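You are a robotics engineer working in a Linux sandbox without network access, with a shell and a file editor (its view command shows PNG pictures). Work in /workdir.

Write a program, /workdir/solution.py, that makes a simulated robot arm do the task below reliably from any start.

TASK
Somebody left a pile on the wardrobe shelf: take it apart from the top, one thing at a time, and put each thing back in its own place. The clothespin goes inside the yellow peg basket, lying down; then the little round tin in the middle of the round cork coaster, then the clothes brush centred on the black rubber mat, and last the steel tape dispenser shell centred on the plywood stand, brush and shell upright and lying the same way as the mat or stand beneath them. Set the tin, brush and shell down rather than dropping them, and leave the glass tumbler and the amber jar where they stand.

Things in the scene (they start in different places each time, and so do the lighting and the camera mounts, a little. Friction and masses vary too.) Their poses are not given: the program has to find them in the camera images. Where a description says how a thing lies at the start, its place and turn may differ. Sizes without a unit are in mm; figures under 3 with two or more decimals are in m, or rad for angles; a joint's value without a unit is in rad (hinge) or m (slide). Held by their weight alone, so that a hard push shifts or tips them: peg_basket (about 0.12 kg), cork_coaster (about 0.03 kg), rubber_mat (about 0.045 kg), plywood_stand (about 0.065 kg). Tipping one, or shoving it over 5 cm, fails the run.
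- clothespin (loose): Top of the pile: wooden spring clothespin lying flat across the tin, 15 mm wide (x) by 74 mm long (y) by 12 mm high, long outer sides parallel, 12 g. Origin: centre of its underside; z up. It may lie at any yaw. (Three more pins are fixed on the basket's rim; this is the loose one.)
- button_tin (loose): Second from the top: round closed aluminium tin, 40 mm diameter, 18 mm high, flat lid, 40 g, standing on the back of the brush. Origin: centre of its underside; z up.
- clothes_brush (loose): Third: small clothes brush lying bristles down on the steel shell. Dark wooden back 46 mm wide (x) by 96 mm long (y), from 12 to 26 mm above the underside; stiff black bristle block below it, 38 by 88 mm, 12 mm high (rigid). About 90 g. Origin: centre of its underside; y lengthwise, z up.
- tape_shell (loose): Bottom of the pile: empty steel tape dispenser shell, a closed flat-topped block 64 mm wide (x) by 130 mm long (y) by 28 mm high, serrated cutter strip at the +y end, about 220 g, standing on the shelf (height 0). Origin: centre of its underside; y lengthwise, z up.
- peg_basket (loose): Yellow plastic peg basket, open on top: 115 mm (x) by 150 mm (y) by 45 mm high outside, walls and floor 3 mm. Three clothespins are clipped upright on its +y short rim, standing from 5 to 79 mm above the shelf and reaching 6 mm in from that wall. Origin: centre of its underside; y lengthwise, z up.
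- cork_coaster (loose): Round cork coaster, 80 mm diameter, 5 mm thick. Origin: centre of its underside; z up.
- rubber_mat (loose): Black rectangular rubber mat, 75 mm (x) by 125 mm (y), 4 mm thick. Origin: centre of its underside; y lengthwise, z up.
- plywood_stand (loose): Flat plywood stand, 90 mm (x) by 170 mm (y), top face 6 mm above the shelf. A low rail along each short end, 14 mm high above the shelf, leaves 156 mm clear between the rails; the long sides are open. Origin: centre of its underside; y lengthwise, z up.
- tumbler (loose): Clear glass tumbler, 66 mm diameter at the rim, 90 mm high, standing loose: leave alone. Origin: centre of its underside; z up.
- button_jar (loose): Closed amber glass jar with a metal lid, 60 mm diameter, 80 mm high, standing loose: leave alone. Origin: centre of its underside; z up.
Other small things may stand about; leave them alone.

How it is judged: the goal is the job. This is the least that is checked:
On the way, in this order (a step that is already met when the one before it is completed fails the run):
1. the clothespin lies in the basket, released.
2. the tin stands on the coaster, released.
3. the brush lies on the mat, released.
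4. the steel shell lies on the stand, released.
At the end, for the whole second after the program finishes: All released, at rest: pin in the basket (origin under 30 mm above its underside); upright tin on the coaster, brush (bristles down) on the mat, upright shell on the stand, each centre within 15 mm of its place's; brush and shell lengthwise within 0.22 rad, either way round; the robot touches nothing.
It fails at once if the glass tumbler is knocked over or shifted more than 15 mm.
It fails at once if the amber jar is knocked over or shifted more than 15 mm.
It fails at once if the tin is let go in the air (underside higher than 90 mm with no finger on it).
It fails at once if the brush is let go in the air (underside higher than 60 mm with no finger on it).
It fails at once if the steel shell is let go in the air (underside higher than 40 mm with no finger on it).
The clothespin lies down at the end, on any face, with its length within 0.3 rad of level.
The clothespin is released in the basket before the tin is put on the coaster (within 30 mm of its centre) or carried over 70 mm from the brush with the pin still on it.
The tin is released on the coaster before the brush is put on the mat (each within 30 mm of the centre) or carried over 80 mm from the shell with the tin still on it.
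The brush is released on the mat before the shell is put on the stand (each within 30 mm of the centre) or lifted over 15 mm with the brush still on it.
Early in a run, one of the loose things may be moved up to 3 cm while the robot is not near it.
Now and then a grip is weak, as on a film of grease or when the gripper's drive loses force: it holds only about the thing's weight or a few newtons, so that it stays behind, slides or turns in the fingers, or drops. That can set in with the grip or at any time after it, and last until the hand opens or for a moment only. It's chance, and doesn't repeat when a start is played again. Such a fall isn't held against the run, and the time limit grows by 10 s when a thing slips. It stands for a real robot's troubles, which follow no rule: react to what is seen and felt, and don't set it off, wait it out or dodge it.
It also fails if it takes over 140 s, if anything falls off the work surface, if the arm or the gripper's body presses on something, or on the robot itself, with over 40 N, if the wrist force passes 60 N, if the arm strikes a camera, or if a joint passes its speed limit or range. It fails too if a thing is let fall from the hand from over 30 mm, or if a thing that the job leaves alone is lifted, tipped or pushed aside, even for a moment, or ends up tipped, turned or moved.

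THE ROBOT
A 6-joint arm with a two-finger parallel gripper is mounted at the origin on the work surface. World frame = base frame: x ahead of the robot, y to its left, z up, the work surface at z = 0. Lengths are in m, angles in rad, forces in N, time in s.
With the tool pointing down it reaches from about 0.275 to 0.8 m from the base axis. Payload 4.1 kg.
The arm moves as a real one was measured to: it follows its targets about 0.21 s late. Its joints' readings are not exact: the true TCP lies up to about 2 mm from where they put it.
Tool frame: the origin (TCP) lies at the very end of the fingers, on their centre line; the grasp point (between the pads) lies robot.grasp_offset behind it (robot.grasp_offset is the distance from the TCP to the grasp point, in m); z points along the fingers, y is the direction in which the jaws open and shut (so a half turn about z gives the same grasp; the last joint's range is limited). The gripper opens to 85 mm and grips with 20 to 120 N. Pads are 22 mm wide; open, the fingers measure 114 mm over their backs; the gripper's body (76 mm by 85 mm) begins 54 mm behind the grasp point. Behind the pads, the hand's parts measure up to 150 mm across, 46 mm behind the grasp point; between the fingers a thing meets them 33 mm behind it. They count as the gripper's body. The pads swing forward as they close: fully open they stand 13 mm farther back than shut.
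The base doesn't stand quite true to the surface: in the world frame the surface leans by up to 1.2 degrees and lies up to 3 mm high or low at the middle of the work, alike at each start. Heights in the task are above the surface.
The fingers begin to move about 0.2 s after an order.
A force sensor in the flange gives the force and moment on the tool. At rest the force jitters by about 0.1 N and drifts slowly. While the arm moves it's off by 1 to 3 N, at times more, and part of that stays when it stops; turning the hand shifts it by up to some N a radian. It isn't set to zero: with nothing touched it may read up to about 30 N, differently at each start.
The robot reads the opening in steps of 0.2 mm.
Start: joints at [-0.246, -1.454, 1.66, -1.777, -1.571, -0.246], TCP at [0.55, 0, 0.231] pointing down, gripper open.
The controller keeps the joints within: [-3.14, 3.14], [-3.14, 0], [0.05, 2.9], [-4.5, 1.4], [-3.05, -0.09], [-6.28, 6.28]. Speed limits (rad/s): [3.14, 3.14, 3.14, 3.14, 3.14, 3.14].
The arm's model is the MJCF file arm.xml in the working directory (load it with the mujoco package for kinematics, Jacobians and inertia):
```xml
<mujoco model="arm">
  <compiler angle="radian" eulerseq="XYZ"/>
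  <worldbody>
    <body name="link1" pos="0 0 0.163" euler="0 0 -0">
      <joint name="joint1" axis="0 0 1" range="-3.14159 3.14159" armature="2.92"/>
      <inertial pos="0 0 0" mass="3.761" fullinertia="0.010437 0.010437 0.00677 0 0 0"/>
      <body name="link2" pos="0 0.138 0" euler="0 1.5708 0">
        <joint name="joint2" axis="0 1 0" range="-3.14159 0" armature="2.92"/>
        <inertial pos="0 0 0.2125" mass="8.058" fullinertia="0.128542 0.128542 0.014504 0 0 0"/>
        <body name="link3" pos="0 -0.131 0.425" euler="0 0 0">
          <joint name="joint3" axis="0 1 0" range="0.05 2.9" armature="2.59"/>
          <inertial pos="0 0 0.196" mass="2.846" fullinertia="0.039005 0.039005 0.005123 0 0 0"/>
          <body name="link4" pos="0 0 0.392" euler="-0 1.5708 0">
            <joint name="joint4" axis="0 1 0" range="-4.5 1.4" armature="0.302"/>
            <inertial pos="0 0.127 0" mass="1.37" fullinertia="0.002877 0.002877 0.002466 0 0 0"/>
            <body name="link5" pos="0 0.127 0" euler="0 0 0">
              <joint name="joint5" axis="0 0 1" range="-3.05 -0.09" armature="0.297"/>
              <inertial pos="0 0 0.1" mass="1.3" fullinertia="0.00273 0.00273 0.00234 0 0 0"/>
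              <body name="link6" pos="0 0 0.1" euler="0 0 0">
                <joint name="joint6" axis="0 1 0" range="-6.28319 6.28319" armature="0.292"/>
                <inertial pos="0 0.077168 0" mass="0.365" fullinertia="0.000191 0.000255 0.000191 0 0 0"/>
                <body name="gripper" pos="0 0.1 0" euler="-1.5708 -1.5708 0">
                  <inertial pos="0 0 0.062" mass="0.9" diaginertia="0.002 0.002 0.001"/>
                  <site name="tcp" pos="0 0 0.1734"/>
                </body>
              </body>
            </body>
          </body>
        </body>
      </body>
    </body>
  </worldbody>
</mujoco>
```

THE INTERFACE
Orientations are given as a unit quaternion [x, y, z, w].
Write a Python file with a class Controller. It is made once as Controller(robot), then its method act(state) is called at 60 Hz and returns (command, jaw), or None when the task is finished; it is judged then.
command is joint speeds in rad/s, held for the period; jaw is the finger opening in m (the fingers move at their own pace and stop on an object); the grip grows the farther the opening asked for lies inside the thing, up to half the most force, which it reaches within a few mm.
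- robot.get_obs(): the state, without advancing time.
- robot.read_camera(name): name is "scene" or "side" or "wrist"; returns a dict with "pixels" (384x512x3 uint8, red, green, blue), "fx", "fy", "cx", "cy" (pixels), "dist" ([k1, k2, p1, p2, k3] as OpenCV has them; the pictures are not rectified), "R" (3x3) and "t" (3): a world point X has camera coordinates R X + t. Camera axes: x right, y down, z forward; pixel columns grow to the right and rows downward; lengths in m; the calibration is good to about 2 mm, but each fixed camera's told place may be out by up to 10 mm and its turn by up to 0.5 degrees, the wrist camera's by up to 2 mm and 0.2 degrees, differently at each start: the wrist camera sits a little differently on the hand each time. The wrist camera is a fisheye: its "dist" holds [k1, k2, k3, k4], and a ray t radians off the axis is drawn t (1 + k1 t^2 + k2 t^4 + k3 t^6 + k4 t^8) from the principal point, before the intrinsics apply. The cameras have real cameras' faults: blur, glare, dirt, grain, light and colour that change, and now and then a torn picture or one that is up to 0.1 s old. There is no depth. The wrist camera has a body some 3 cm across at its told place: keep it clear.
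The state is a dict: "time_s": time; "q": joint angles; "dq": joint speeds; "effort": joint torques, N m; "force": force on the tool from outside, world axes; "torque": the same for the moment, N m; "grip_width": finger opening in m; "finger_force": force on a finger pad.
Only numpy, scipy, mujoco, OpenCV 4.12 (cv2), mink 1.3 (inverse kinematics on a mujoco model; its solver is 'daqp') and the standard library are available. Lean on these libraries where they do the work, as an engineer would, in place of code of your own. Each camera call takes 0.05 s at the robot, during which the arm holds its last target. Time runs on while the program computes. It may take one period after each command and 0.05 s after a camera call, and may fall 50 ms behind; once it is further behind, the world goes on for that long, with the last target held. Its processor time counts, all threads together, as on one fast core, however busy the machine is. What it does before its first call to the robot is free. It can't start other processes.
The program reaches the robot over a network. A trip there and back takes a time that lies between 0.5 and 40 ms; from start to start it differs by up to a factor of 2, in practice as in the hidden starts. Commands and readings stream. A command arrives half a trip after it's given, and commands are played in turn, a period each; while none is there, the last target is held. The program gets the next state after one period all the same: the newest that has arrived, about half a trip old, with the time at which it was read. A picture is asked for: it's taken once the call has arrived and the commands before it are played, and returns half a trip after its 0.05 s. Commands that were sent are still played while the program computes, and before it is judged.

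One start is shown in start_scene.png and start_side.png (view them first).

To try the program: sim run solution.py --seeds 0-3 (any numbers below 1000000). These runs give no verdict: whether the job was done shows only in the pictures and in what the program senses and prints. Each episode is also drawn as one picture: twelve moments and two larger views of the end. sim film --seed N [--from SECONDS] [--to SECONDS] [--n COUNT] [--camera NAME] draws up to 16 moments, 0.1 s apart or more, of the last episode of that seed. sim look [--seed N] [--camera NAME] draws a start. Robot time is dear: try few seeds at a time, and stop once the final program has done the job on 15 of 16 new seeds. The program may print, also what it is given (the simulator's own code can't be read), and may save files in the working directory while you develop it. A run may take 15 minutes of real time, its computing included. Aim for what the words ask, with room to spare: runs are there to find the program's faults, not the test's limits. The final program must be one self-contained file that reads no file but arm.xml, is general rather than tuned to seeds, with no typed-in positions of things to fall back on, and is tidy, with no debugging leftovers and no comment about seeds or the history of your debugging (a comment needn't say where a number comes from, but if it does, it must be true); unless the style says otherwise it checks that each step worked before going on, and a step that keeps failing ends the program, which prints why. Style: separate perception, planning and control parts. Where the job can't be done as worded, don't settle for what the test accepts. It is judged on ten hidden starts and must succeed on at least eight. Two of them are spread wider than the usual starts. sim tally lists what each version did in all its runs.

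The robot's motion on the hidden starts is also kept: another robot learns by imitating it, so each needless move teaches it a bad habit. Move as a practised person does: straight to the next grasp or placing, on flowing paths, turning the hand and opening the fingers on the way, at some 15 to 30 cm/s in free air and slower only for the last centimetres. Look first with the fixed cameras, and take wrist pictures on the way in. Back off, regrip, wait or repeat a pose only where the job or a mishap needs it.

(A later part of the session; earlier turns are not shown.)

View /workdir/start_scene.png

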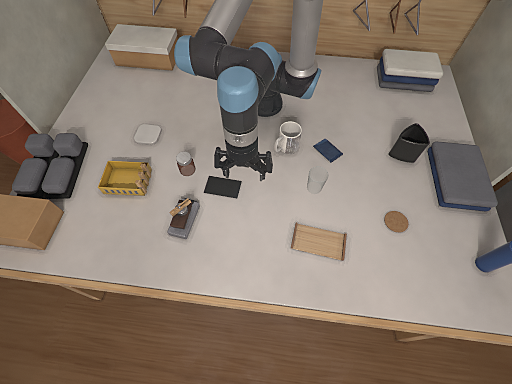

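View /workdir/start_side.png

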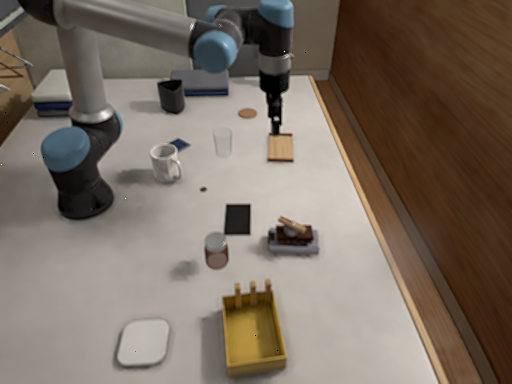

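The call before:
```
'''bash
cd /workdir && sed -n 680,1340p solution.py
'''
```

```text
        for name in PILE:
            self.things[name] = Thing(SHAPES[name], agreed_pose(layers.get(name, layers['pin'])), bases[name])
        self.in_scene['pin'] = layers['pin'].get('scene')

    def _note_landmark(self, name, pose):
        fit = self.in_scene.get(name)
        if fit and fit.quality > 0.7 and np.linalg.norm(fit.pose[:2] - pose[:2]) < 0.025:
            self.landmarks[name] = pose[:2], fit.pose[:2] - pose[:2]

    def _scene_error(self, point):
        """The scene camera's error at a point: a shift and a gentle slope, fitted to the landmarks."""
        points, errors = map(np.array, zip(*self.landmarks.values()))
        usual = np.linalg.norm(errors - np.median(errors, axis=0), axis=1) < 0.012
        terms = np.c_[np.ones(len(points)), points - point][usual]
        prior = np.diag([0.002 / 0.015, 0.002 / 0.01, 0.002 / 0.01]) ** 2
        return np.linalg.solve(terms.T @ terms + prior, terms.T @ errors[usual])[0]

    def refresh(self, state, names):
        """Looks with the scene camera for things that have been moved, and corrects for its error."""
        view, _ = self.look('scene', state)
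        for name in names:
            before, thing = self.in_scene[name], self.things[name]
            if before is None or before.fixed < 0.1:
                continue
            guess = Thing(thing.shape, before.pose)
            stayed = fit_thing(view, guess, 0.002, 0)
            if stayed.seen > 0.3 and stayed.quality < 0.85 * before.quality:
                fit = fit_thing(view, guess, 0.036, 0.3, pull=2.0)
                if fit.fixed > 0.1 and fit.quality > max(0.75 * before.quality, stayed.quality + 0.15):
                    thing.pose = thing.pose + fit.pose - before.pose
                    self.in_scene[name] = before = fit
            if self.landmarks and before.quality > 0.7:
                thing.pose = before.pose - np.r_[self._scene_error(before.pose[:2]), 0]

    def track(self, view, name, reach, swing, pull=5.0, least=LEAST_QUALITY):
        """Updates a thing's pose from a wrist view. Returns whether it was seen well enough."""
        thing = self.things[name]
        glimpse = view.coverage(thing.shape, thing.frame[:3, 3], thing.frame[:3, :3])[0] < 0.45
        fit = fit_thing(view, thing, reach, 0 if glimpse else swing, pull)
        shift = np.r_[fit.pose[:2] - thing.pose[:2], 0]
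        surprise = ramp(np.linalg.norm(shift), 0.006, 0.02)
        if fit.quality < least + (0.4 - 0.25 * fit.seen) * surprise or fit.fixed < 0.04 + 0.06 * surprise:
            return False
        for under in self.supports(name):
            under.pose = under.pose + shift
        thing.pose = fit.pose
        self._note_landmark(name, fit.pose)
        return True

    def track_next(self, view, name):
        """Refines the pose of what a thing lies on, from a view in which the thing was just found."""
        under = self.supports(name)[:1]
        thing = self.things[name]
        view.hide([transform(thing.frame, thing.shape.hull())])
        for other in under:
            fit = fit_thing(view, other, 0.02, 0.2, pull=2.0)
            if fit.quality > 0.8 and fit.fixed > 0.15:
                other.pose = fit.pose

    def supports(self, name):
        """The things of the pile that a thing lies on."""
        thing = self.things[name]
        lower = [self.things[other] for other in PILE[PILE.index(name) + 1:]] if name in PILE else []
        return [other for other in lower if other.base < thing.base and other.outside(thing.pose) < 0]

    def new_grip(self, state, name):
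        """How a thing sits in the fingers that have just closed on it."""
        view, hand = self.look('wrist', state)
        thing = self.things[name]
        centred = np.linalg.inv(hand) @ thing.frame[:, 3] * [1, 0, 1, 1]
        pose = np.r_[(hand @ centred)[:2], np.arctan2(hand[1, 0], hand[0, 0])]
        fit = fit_thing(view, Thing(thing.shape, pose, thing.base), 0.004, 0, pull=10.0)
        self.in_scene[name] = None
        if fit.quality > self.LEAST_QUALITY:
            pose = fit.pose
        return Grip(name, transform(np.linalg.inv(hand), np.r_[pose[:2], thing.base]), fit.quality)

    def check_grip(self, view, hand, grip):
        """Notes in a Grip if the thing has slid or turned, then hides the thing in the view."""
        quality, _ = fit_grip(view, hand, grip, 0.001, 0)
        if grip.quality > 0.7 and quality < 0.75 * grip.quality:
            better, sag = fit_grip(view, hand, grip, 0.016, 0.6)
            if better > max(quality + 0.2, 0.7 * grip.quality) or quality < 0.4 * grip.quality:
                grip.sag = max(grip.sag, 0.012, sag + 0.006)
        view.hide([transform(hand, grip.hull())])

    def seat_height(self, name, point):
        """The height at which a thing would lie at a point."""
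        return max([other.base + other.shape.seat for key, other in self.things.items()
                    if key != name and other.shape.seat and other.outside(point) < 0], default=0.0)

    def search(self, view, name, around, reach):
        """Looks in a wrist view for a thing that has got away. Returns whether it was found."""
        shape, found = SHAPES[name], []
        bases = {0.0} | {other.base + other.shape.seat for key, other in self.things.items()
                         if key != name and other.shape.seat and other.outside(around) < reach}
        for base in bases:
            spots = [around]
            for colour in (shape.colour, 'any'):
                spots += [spot for spot in colour_spots(view, shape, base, colour)
                          if np.linalg.norm(spot - around) < reach and self.seat_height(name, spot) == base][:4]
            for spot in spots:
                fit = fit_thing(view, Thing(shape, np.r_[spot, 0], base), 0.04, np.pi / 2)
                rests = abs(self.seat_height(name, fit.pose) - base) < 0.001
                if rests and fit.seen > 0.7 and fit.quality > self.LEAST_QUALITY + 0.1:
                    found.append((fit.score - np.linalg.norm(fit.pose[:2] - around), fit.pose, base))
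        if found:
            _, self.things[name].pose, self.things[name].base = max(found, key=lambda item: item[0])
        return bool(found)

    def likely_spots(self, state, name):
        """Where on the bare shelf the fixed cameras see something like a lost thing, best first."""
        views = {camera: self.look(camera, state)[0] for camera in ('scene', 'side')}
        lost = self.things.pop(name)
        sightings = sorted(filter(None, self._sightings(views, name, 0.0)), key=agreed_score, reverse=True)
        self.things[name] = lost
        return [agreed_pose(fits)[:2] for fits in sightings if agreed_score(fits) > 0.45]


# ---------------------------------------------------------------------- planning

TRAVEL_HEIGHT = 0.112  # of the lowest carried point: above everything on the shelf
TIP_HEIGHT = {'pin': 0.0035, 'tin': 0.0045, 'brush': 0.010, 'shell': 0.010}  # over the thing's underside
APPROACH_OPENING = {'pin': 0.040, 'tin': 0.062, 'brush': 0.068, 'shell': FULL_OPENING}
NARROW_GAP = 0.014   # opening beyond a thing's width where it is hemmed in
RELEASE_GAP = 0.010
ROOM = 0.018         # clearance that is enough
TIGHT = 0.010        # clearance that calls for care


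def body_points(width, grip=None):
    """Points on the hand, the wrist camera and the held thing, in the hand frame."""
    camera = np.array([[0.095, y, 0.125] for y in (-0.005, 0.03)])
    return np.vstack([*hand_hulls(width), camera, *([grip.hull()] if grip else [])])


def clearances(poses, body, obstacles):
    """The distance from the body to each obstacle (columns) at each hand pose (rows)."""
    points = np.array([body @ turn(pose[3]).T + pose[:3] for pose in poses])
    return np.array([thing.distance(points).min(axis=1) for thing in obstacles]).T


def roomiest(poses, costs, body, obstacles):
    """The cheapest hand pose, counting a lack of room as a cost, and its least room to the side."""
    room = clearances(poses, body, obstacles)
    beside = np.array([thing.base + thing.shape.top > poses[0, 2] + 0.01 for thing in obstacles])
    lack = np.maximum(ROOM - room, 0) * beside
    best = np.argmin(costs + 200 * lack.sum(axis=1) + 10 * (room < 0.002).sum(axis=1))
    return poses[best], room[best, beside].min(initial=np.inf)


def nearest_yaw(axis, yaw):
    """The hand's yaw along an axis, with the least turning and the wrist well within its range."""
    result = yaw + wrap(axis - yaw)
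    return result - np.pi * np.sign(result) if abs(result) > 1.25 * np.pi else result


def plan_grasp(name, thing, yaw, obstacles):
    """The hand pose and opening for taking a thing, coming from `yaw`, and whether it is hemmed in."""
    shape = thing.shape
    middle = np.r_[thing.pose[:2], thing.base + TIP_HEIGHT[name] - pad_setback(shape.width)]
    yaws = yaw + np.linspace(-1.5, 1.5, 21) if shape.round else [nearest_yaw(thing.pose[2], yaw)]
    slides = [0] if shape.round else np.linspace(-0.18, 0.18, 7) * shape.length
    poses, costs = [], []
    for option, slide, rise in product(yaws, slides, (0, 0.002, 0.004)):
        poses.append([*(middle + turn(option) @ [slide, 0, rise]), option])
        costs.append(abs(option - yaw) + 60 * abs(slide) + 250 * rise)
    for opening in (APPROACH_OPENING[name], shape.width + NARROW_GAP):
        pose, room = roomiest(np.array(poses), costs, body_points(opening), obstacles)
        if room > TIGHT:
            break
    return pose, opening, opening < APPROACH_OPENING[name]


def plan_placing(grip, place, yaw, obstacles):
    """The hand pose at which the held thing rests on its place, coming from `yaw`."""
    shape = SHAPES[grip.name]
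    along = nearest_yaw(place.pose[2], yaw)
    yaws = (yaw + np.linspace(-1.5, 1.5, 21) if shape.round else
            along + np.linspace(-0.4, 0.4, 9) if place.shape.hollow else [along])
    poses, costs = [], []
    for option, aside in product(yaws, (0, -0.004, 0.004)):
        offset = turn(option) @ ([0, aside, 0] - grip.origin)
        poses.append([*(np.r_[place.pose[:2], place.shape.seat] + offset), option])
        costs.append(abs(option - yaw) + 150 * abs(aside))
    return roomiest(np.array(poses), costs, body_points(shape.width + RELEASE_GAP), obstacles)[0]


def carried_along(pose, before, after):
    """A hand pose moved as a thing has moved from pose `before` to pose `after`."""
    change = wrap(after[2] - before[2])
    return np.r_[after[:2] + turn(change)[:2, :2] @ (pose[:2] - before[:2]), pose[2], pose[3] + change]


def is_placed(thing, place):
    """Whether a thing lies in its place, with room to spare."""
    if abs(thing.base - place.shape.seat) > 0.001:
        return False
    if place.shape.hollow:
        return place.outside(transform(thing.frame, thing.shape.hull())).max() < 0.002
    aligned = thing.shape.round or abs(wrap(thing.pose[2] - place.pose[2])) < 0.12
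    return aligned and np.linalg.norm(thing.pose[:2] - place.pose[:2]) < 0.009


def arch(start, goal, lift, drop, height, roundings, bow):
    """Hand poses that rise by `lift`, curve over at `height`, and come down the last `drop` vertically."""
    span = goal[:2] - start[:2]
    length = max(np.linalg.norm(span), 1e-6)
    share = (1 - np.cos(np.linspace(0, np.pi, 121))) / 2
    across = np.array([-span[1], span[0]]) / length
    xy = start[:2] + share[:, None] * span + (bow * np.sin(np.pi * share))[:, None] * across
    low_start, low_goal = start[2] + lift, goal[2] + drop
    height = max(height, low_goal)
    z = height + max(low_start - height, 0) * (1 - ease(share, 0, 1))
    for way, low, rounding in ((share, min(low_start, height), roundings[0]), (1 - share, low_goal, roundings[1])):
        z -= (height - low) * (1 - np.sqrt(1 - ramp(way * length, min(rounding, length / 2), 0) ** 2))
    middle = np.c_[xy, z]
    arc = np.r_[0, np.cumsum(np.linalg.norm(np.diff(middle, axis=0), axis=1))]
    middle = np.c_[middle, start[3] + ease(arc, 0, arc[-1] + 1e-9) * (goal[3] - start[3])]
    return np.vstack([np.linspace(start, middle[0], 12)[:-1], middle, np.linspace(middle[-1], goal, 24)[1:]])


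def plan_path(start, goal, lift, drop, height, body, obstacles, shun=()):
    """The roundest arch that keeps clear of the obstacles and passes beside the things in `shun`."""
    def shortfall(poses, end):
        room = clearances(np.vstack([poses, end]), body, obstacles)
        return (np.minimum(ROOM, 0.7 * room[-1]) - room.min(axis=0)).max()

    def overflight(bow):
        poses = arch(start, goal, lift, drop, height, (0.05, 0.05), bow)[20:-30:4, :2]
        near = sum(np.maximum(0.075 - thing.outside(poses), 0).max() for thing in shun)
        return 3 * near + abs(bow) + (~in_work_area(poses)).any()

    bow = min(np.linalg.norm(goal[:2] - start[:2]) * np.linspace(-0.25, 0.25, 11), key=overflight) if shun else 0
    roundings = [0.08, 0.08]
    for side, half, end in ((0, np.s_[8:72:3], start), (1, np.s_[72:-20:3], goal)):
        for rounding in (0.08, 0.05, 0.03, 0.015):
            roundings[side] = rounding
            if shortfall(arch(start, goal, lift, drop, height, roundings, bow)[half], end) <= 0:
                break
    return arch(start, goal, lift, drop, height, roundings, bow)


class Route:
    """A path of hand poses with a speed limit along it; its goal can be corrected on the way."""

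    SPEED = 0.28
    ACCELERATION = 0.9
    LEVER = 0.16  # metres of path that a radian of turning counts as

    def __init__(self, poses, drop=0.0, last_speed=0.015, settling=0.2):
        """The path ends in a vertical `drop`; near the end, speed = last_speed + distance left / settling."""
        self.drop, self.last_speed, self.settling = drop, last_speed, settling
        self.lay_out(poses)

    def lay_out(self, poses):
        """Starts afresh along `poses`: resamples them evenly and finds the speed limit at each."""
        poses, scale = np.array(poses), np.array([1, 1, 1, self.LEVER])
        arc = np.r_[0, np.cumsum(np.linalg.norm(np.diff(poses * scale, axis=0), axis=1) + 1e-9)]
        self.marks = np.linspace(0, arc[-1], max(int(arc[-1] / 0.002), 4))
        self.poses = np.column_stack([np.interp(self.marks, arc, column) for column in poses.T])
        self.done, spacing = 0.0, self.marks[1]
        heading = np.gradient(self.poses * scale, spacing, axis=0)
        bend = ndimage.gaussian_filter1d(np.linalg.norm(np.gradient(heading, spacing, axis=0), axis=1), 3)
        limits = np.minimum(self.SPEED, np.sqrt(1.5 * self.ACCELERATION / (bend + 1e-6)))
        limits = np.minimum(limits, self.last_speed + (arc[-1] - self.marks) / self.settling)
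        braking = 2 * self.ACCELERATION * self.marks
        self.limits = np.sqrt(np.minimum.accumulate((limits ** 2 + braking)[::-1])[::-1] - braking)

    @property
    def goal(self):
        return self.poses[-1]

    @property
    def left(self):
        return self.marks[-1] - self.done

    def here(self):
        return np.array([np.interp(self.done, self.marks, column) for column in self.poses.T])
< truncated lines 280-332 >
...ate['q'])[:3, 3]

    @property
    def holding(self):
        return self.state['finger_force'] > 0.05

    @property
    def firm(self):
        return self.state['finger_force'] > 12

    def free_force(self):
        """The upward force a moment ago."""
        return np.median(list(self.forces)[:12])

    def touching(self):
        """Whether the upward force has just risen by more than motion alone explains."""
        return self.forces[-1] - self.free_force() > 2.0 + 14 * np.linalg.norm(self.state['dq'][:3])

    def command(self, pose):
        self.reference = np.array(pose)
        self.lean *= 0.93
        rotation = Rotation.from_rotvec(self.lean).as_matrix() @ turn(pose[3])
        self.task.set_target(mink.SE3.from_matrix(SHELF @ frame(rotation, pose[:3]) @ FLIP))
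        speeds = mink.solve_ik(self.configuration, [self.task], DT, 'daqp', 1e-7, limits=self.limits)
        self.configuration.integrate_inplace(speeds, DT)
        return speeds

    def wait(self, seconds, until=never):
        self.speed = 0.0
        for _ in range(round(seconds / DT)):
            if until():
                return
            yield self.command(self.reference)

    def follow(self, route, until=never):
        """Follows a route. Returns whether `until` cut it short."""
        while route.left > 0:
            if until():
                return True
            self.speed = route.advance(self.speed)
            yield self.command(route.here())
        return False

    def brake(self, route):
        """Comes to rest along a route."""
        while self.speed > 0 and route.left > 0:
            self.speed -= 2 * Route.ACCELERATION * DT
            route.done = min(route.done + max(self.speed, 0) * DT, route.marks[-1])
            yield self.command(route.here())
        yield from self.wait(0.3)

    def rise(self, distance):
        self.speed = 0.0
        yield from self.follow(Route([self.reference, self.reference + [0, 0, distance, 0]], last_speed=0.06))
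        yield from self.wait(0.25)

    def stop_at_contact(self):
        """Stops a descent. The reference runs ahead of the arm, so it is pulled back past it briefly."""
        height = self.position[2]
        lead = max(height - self.reference[2], 0)
        for z in [height + lead] * 5 + [height]:
            yield self.command(np.r_[self.reference[:2], z, self.reference[3]])
        self.speed = 0.0

    def set_down(self, level, until=never):
        """Creeps down until the held thing rests. It should do so at height `level`; above that
        it is pressed a little, which turns it flat if it hangs askew. Returns whether it rests."""
        free = self.free_force()
        while self.position[2] > level - 0.02 and not until():
            gap, pressure = self.position[2] - level, self.forces[-1] - free
            if pressure > (12.0 if gap > 0.002 else 2.5):
                yield from self.stop_at_contact()
                return True
            speed = 0.006 if abs(gap) < 0.004 else 0.013
            yield self.command(self.reference - [0, 0, speed * DT, 0])
        return False

    def open_to(self, width):
        self.jaw = width
        yield from self.wait(0.9, lambda: self.state['grip_width'] > width - 0.004)


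# ----------------------------------------------------------------------- the job

class Controller:
    ATTEMPTS = 5
    SQUEEZE = 0.002  # how far inside a thing the fingers are ordered

    def __init__(self, robot):
        kinematics = Kinematics()
        self.arm = Arm(kinematics)
        self.eyes = Eyes(robot, kinematics)
        self.things = self.eyes.things
        self.clear_height = 0.0  # above which the fingers are free of the thing they were last around
        self.job = self.run()

    def act(self, state):
        self.arm.sense(state)
        speeds = next(self.job, None)
        return None if speeds is None else (speeds, self.arm.jaw)

    def report(self, text):
        print(f"{self.arm.state['time_s']:6.1f} s  {text}")

    def run(self):
        try:
            yield from self.survey()
            for name in PILE:
                yield from self.put_away(name)
                self.report(f'the {name} is in its place')
            if self.lift:
                yield from self.arm.rise(self.lift + 0.04)
        except JobFailed as reason:
            self.report(f'stopping: {reason}')

    def survey(self):
        """Finds the things; if one is missing, looks again with the hand higher, where it hides less."""
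        for tries_left in (2, 1, 0):
            try:
                return self.eyes.survey(self.arm.state)
            except JobFailed:
                if not tries_left:
                    raise
            yield from self.arm.rise(0.06)

    def put_away(self, name):
        """Takes a thing to its place, trying again from wherever a mishap leaves it."""
        thing, place, careful = self.things[name], self.things[PLACES[name]], False
        for _ in range(self.ATTEMPTS):
            taken_from = thing.frame[:3, 3]
            grip = yield from self.pick(name, careful)
            if not (grip and (yield from self.place(grip)) and is_placed(thing, place)):
                yield from self.find_again(name, taken_from[:2])
            if is_placed(thing, place):
                return
            careful |= not grip or np.linalg.norm(thing.frame[:3, 3] - taken_from) > 0.008
        raise JobFailed(f'the {name} is still not in its place after {self.ATTEMPTS} attempts')

    @property
    def lift(self):
        """The rise needed before the hand may move sideways."""
        return max(self.clear_height - self.arm.reference[2], 0.0)

    def obstacles(self, *but):
        return [thing for name, thing in self.things.items() if name not in but]

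    def wrist_view(self, grip=None):
        view, hand = self.eyes.look('wrist', self.arm.state)
        if grip:
            self.eyes.check_grip(view, hand, grip)
        return view

    def start_fingers(self, opening, remaining):
        """Orders an opening and, while the fingers get going, checks the places still to be used."""
        self.arm.jaw = opening
        yield self.arm.command(self.arm.reference)
        if remaining:
            self.eyes.refresh(self.arm.state, [*(PLACES[name] for name in remaining), *BYSTANDERS])

    def approach(self, route, sight, trusted=False, until=never):
        """Follows a route to its vertical end, correcting the goal from wrist pictures on the way.

        sight(reach) returns whether the target was seen, and the goal. A `trusted` target need not
        be seen. Returns whether it is safe to go on down.
        """
        arm, known = self.arm, False
        if route.left > route.drop + 0.04:
            yield from arm.follow(route, lambda: route.left <= route.drop + 0.07 or until())
            if not until():
                known, goal = sight(0.045)
                route.redirect(goal)
        yield from arm.follow(route, lambda: route.left <= route.drop or until())
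        if until():
            return False
        seen, goal = sight(0.025 if known else 0.045)
        if np.linalg.norm((goal - route.goal)[:2]) < 0.012 and (seen or known or trusted):
            route.redirect(goal)
            return True
        yield from arm.brake(route)
        seen, goal = sight(0.045)
        route.lay_out([arm.reference, np.r_[goal[:2], arm.reference[2], goal[3]], goal])
        return seen or trusted

    def pick(self, name, careful):
        """Goes to a thing and takes it; `careful` if its height is in doubt. Returns the Grip, or None."""
        arm, thing, others = self.arm, self.things[name], self.obstacles(name)
        planned_for, width, top = thing.pose, thing.shape.width, thing.base + thing.shape.top
        goal, opening, hemmed_in = plan_grasp(name, thing, arm.reference[3], others)
        entry = top + 0.022
        near = np.linalg.norm(goal[:2] - arm.reference[:2]) < 0.03
        height = max(entry, arm.reference[2]) if near else max(TRAVEL_HEIGHT, entry + 0.03)
        route = Route(plan_path(arm.reference, goal, self.lift, entry - goal[2], height, body_points(opening),
                                self.obstacles()), entry - goal[2])
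        if not near:
            free = min(self.clear_height + 0.03, height - 0.005)
            yield from arm.follow(route, lambda: arm.reference[2] >= free)
        arm.jaw = opening

        def sight(reach):
            view = self.wrist_view()
            seen = self.eyes.track(view, name, reach, 0.4)
            if seen and route.left <= route.drop:
                self.eyes.track_next(view, name)
            return seen, carried_along(goal, planned_for, thing.pose)

        if not (yield from self.approach(route, sight)):
            self.report(f'the {name} is not where it was')
            return None
        self.clear_height = top + 0.007
        if careful or hemmed_in:
            route.last_speed, route.settling = 0.012, 1.5
            route.redirect(route.goal)
        if (yield from arm.follow(route, arm.touching)):
            yield from arm.stop_at_contact()
            self.report(f'the fingers met something on the way down to the {name}')
            swing = pad_setback(opening) - pad_setback(width) + 0.001
            if arm.reference[2] + pad_setback(opening) > top - 0.005:
                return None
            yield from arm.rise(swing)

        yield from self.start_fingers(width - self.SQUEEZE * (3 if careful else 1), PILE[PILE.index(name):])
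        yield from arm.wait(0.8, lambda: arm.firm)
        yield from arm.wait(0.05)
        grip = self.eyes.new_grip(arm.state, name)
        yield arm.command(arm.reference)
        if not arm.firm or abs(arm.state['grip_width'] - width) > 0.006:
            self.report(f"no proper grip on the {name}: {arm.state['finger_force']:.0f} N "
                        f"at {arm.state['grip_width'] * 1000:.0f} mm")
            return None
        grip.sag = 0.008 if careful else 0.0
        return grip

    def place(self, grip):
        """Carries the held thing to its place and sets it down. Returns whether it was seen there."""
        arm, name = self.arm, grip.name
        thing, place, others = self.things[name], self.things[PLACES[name]], self.obstacles(name)
        start, planned_for = arm.reference, place.pose
        goal = plan_placing(grip, place, start[3], others)

        def lost():
            """Also follows the thing while it is held, and notes a weak grip."""
            if arm.holding:
                thing.pose = np.r_[(arm.position + turn(arm.reference[3]) @ grip.origin)[:2], arm.reference[3]]
                grip.sag = grip.sag if arm.firm else max(grip.sag, 0.015)
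            return not arm.holding

        def aim():
            return carried_along(goal, planned_for, place.pose) + [0, 0, 0.001 + grip.sag, 0]

        def sight(reach):
            seen = self.eyes.track(self.wrist_view(grip), PLACES[name], reach, 0.2)
            return seen, aim()

        drop = 0.055 if place.shape.hollow else 0.022
        route = Route(plan_path(start, aim(), 0.012, drop, TRAVEL_HEIGHT - grip.origin[2],
                                body_points(thing.shape.width, grip), others,
                                [self.things[other] for other in BYSTANDERS]), drop, last_speed=0.006)
        level = place.shape.seat - grip.origin[2]
        yield from arm.follow(route, lambda: not arm.firm or route.done > 0.06 or route.left < drop + 0.07)
        if not arm.firm and route.done <= 0.06 and start[2] < self.clear_height:
            self.report(f'the grip on the {name} is weak')
            yield from self.put_back(route, start)
            return False
        if (yield from self.approach(route, sight, trusted=True, until=lost)):
            if (yield from arm.follow(route, lambda: lost() or arm.touching())) and not lost():
                yield from arm.stop_at_contact()
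                yield from arm.wait(0.5 if arm.position[2] > level + 0.002 else 0)
            if not (yield from arm.set_down(level, lost)) and not lost():
                raise JobFailed(f'the {name} finds nothing to rest on')
        if lost():
            yield from arm.brake(route)
            if arm.holding:
                grip.sag = max(grip.sag, 0.015)
                return (yield from self.place(grip))
            self.report(f'the {name} has slipped out of the fingers')
            return False

        thing.base = place.shape.seat
        self.clear_height = max(thing.base + thing.shape.top, place.shape.top) + 0.004
        yield from self.start_fingers(thing.shape.width + RELEASE_GAP, PILE[PILE.index(name) + 1:])
        yield from arm.open_to(arm.jaw)
        view = self.wrist_view()
        seen = self.eyes.track(view, name, 0.012, 0.15, pull=10.0, least=0.35 if place.shape.hollow else 0.5)
        if seen and not place.shape.hollow:
            view.hide([transform(thing.frame, thing.shape.hull())])
            self.eyes.track(view, PLACES[name], 0.035, 0.1)
        return seen

    def put_back(self, route, start):
        """Breaks off a lift, and lowers the thing to where it came from if it is still in the fingers."""
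        arm = self.arm
        yield from arm.brake(route)
        if arm.holding:
            above = np.r_[start[:2], arm.reference[2], start[3]]
            low = np.r_[start[:2], min(arm.reference[2], start[2] + 0.015), start[3]]
            yield from arm.follow(Route([arm.reference, above, low]), lambda: not arm.holding or arm.touching())
            yield from arm.set_down(start[2], lambda: not arm.holding)

    def hover(self, point, height=0.17):
        """Brings the wrist camera to rest over a point."""
        arm = self.arm
        goal = np.r_[point[:2], height, arm.reference[3]]
        lift = np.clip(TRAVEL_HEIGHT - arm.reference[2], 0, 0.06)
        yield from arm.follow(Route(arch(arm.reference, goal, lift, 0, height, (0.03, 0.03), 0), last_speed=0.04))
        yield from arm.wait(0.3)

    def find_again(self, name, taken_from):
        """Lets go and finds a thing that is not where it should be: nearby first, then anywhere."""
        arm, around = self.arm, self.things[name].pose[:2]
        yield from arm.open_to(max(SHAPES[name].width + RELEASE_GAP, arm.jaw))
        if self.lift:
            yield from arm.rise(self.lift + 0.02)
        if self.eyes.search(self.wrist_view(), name, around, 0.06):
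            return
        yield from self.hover(around)
        if self.eyes.search(self.wrist_view(), name, around, 0.25):
            return
        spots = self.eyes.likely_spots(arm.state, name)[:2] + [taken_from]
        for spot in sorted(spots, key=lambda spot: np.linalg.norm(spot - around)):
            yield from self.hover(spot)
            if self.eyes.search(self.wrist_view(), name, spot, 0.1):
                return
        raise JobFailed(f'cannot find the {name} lying the right way up')
```

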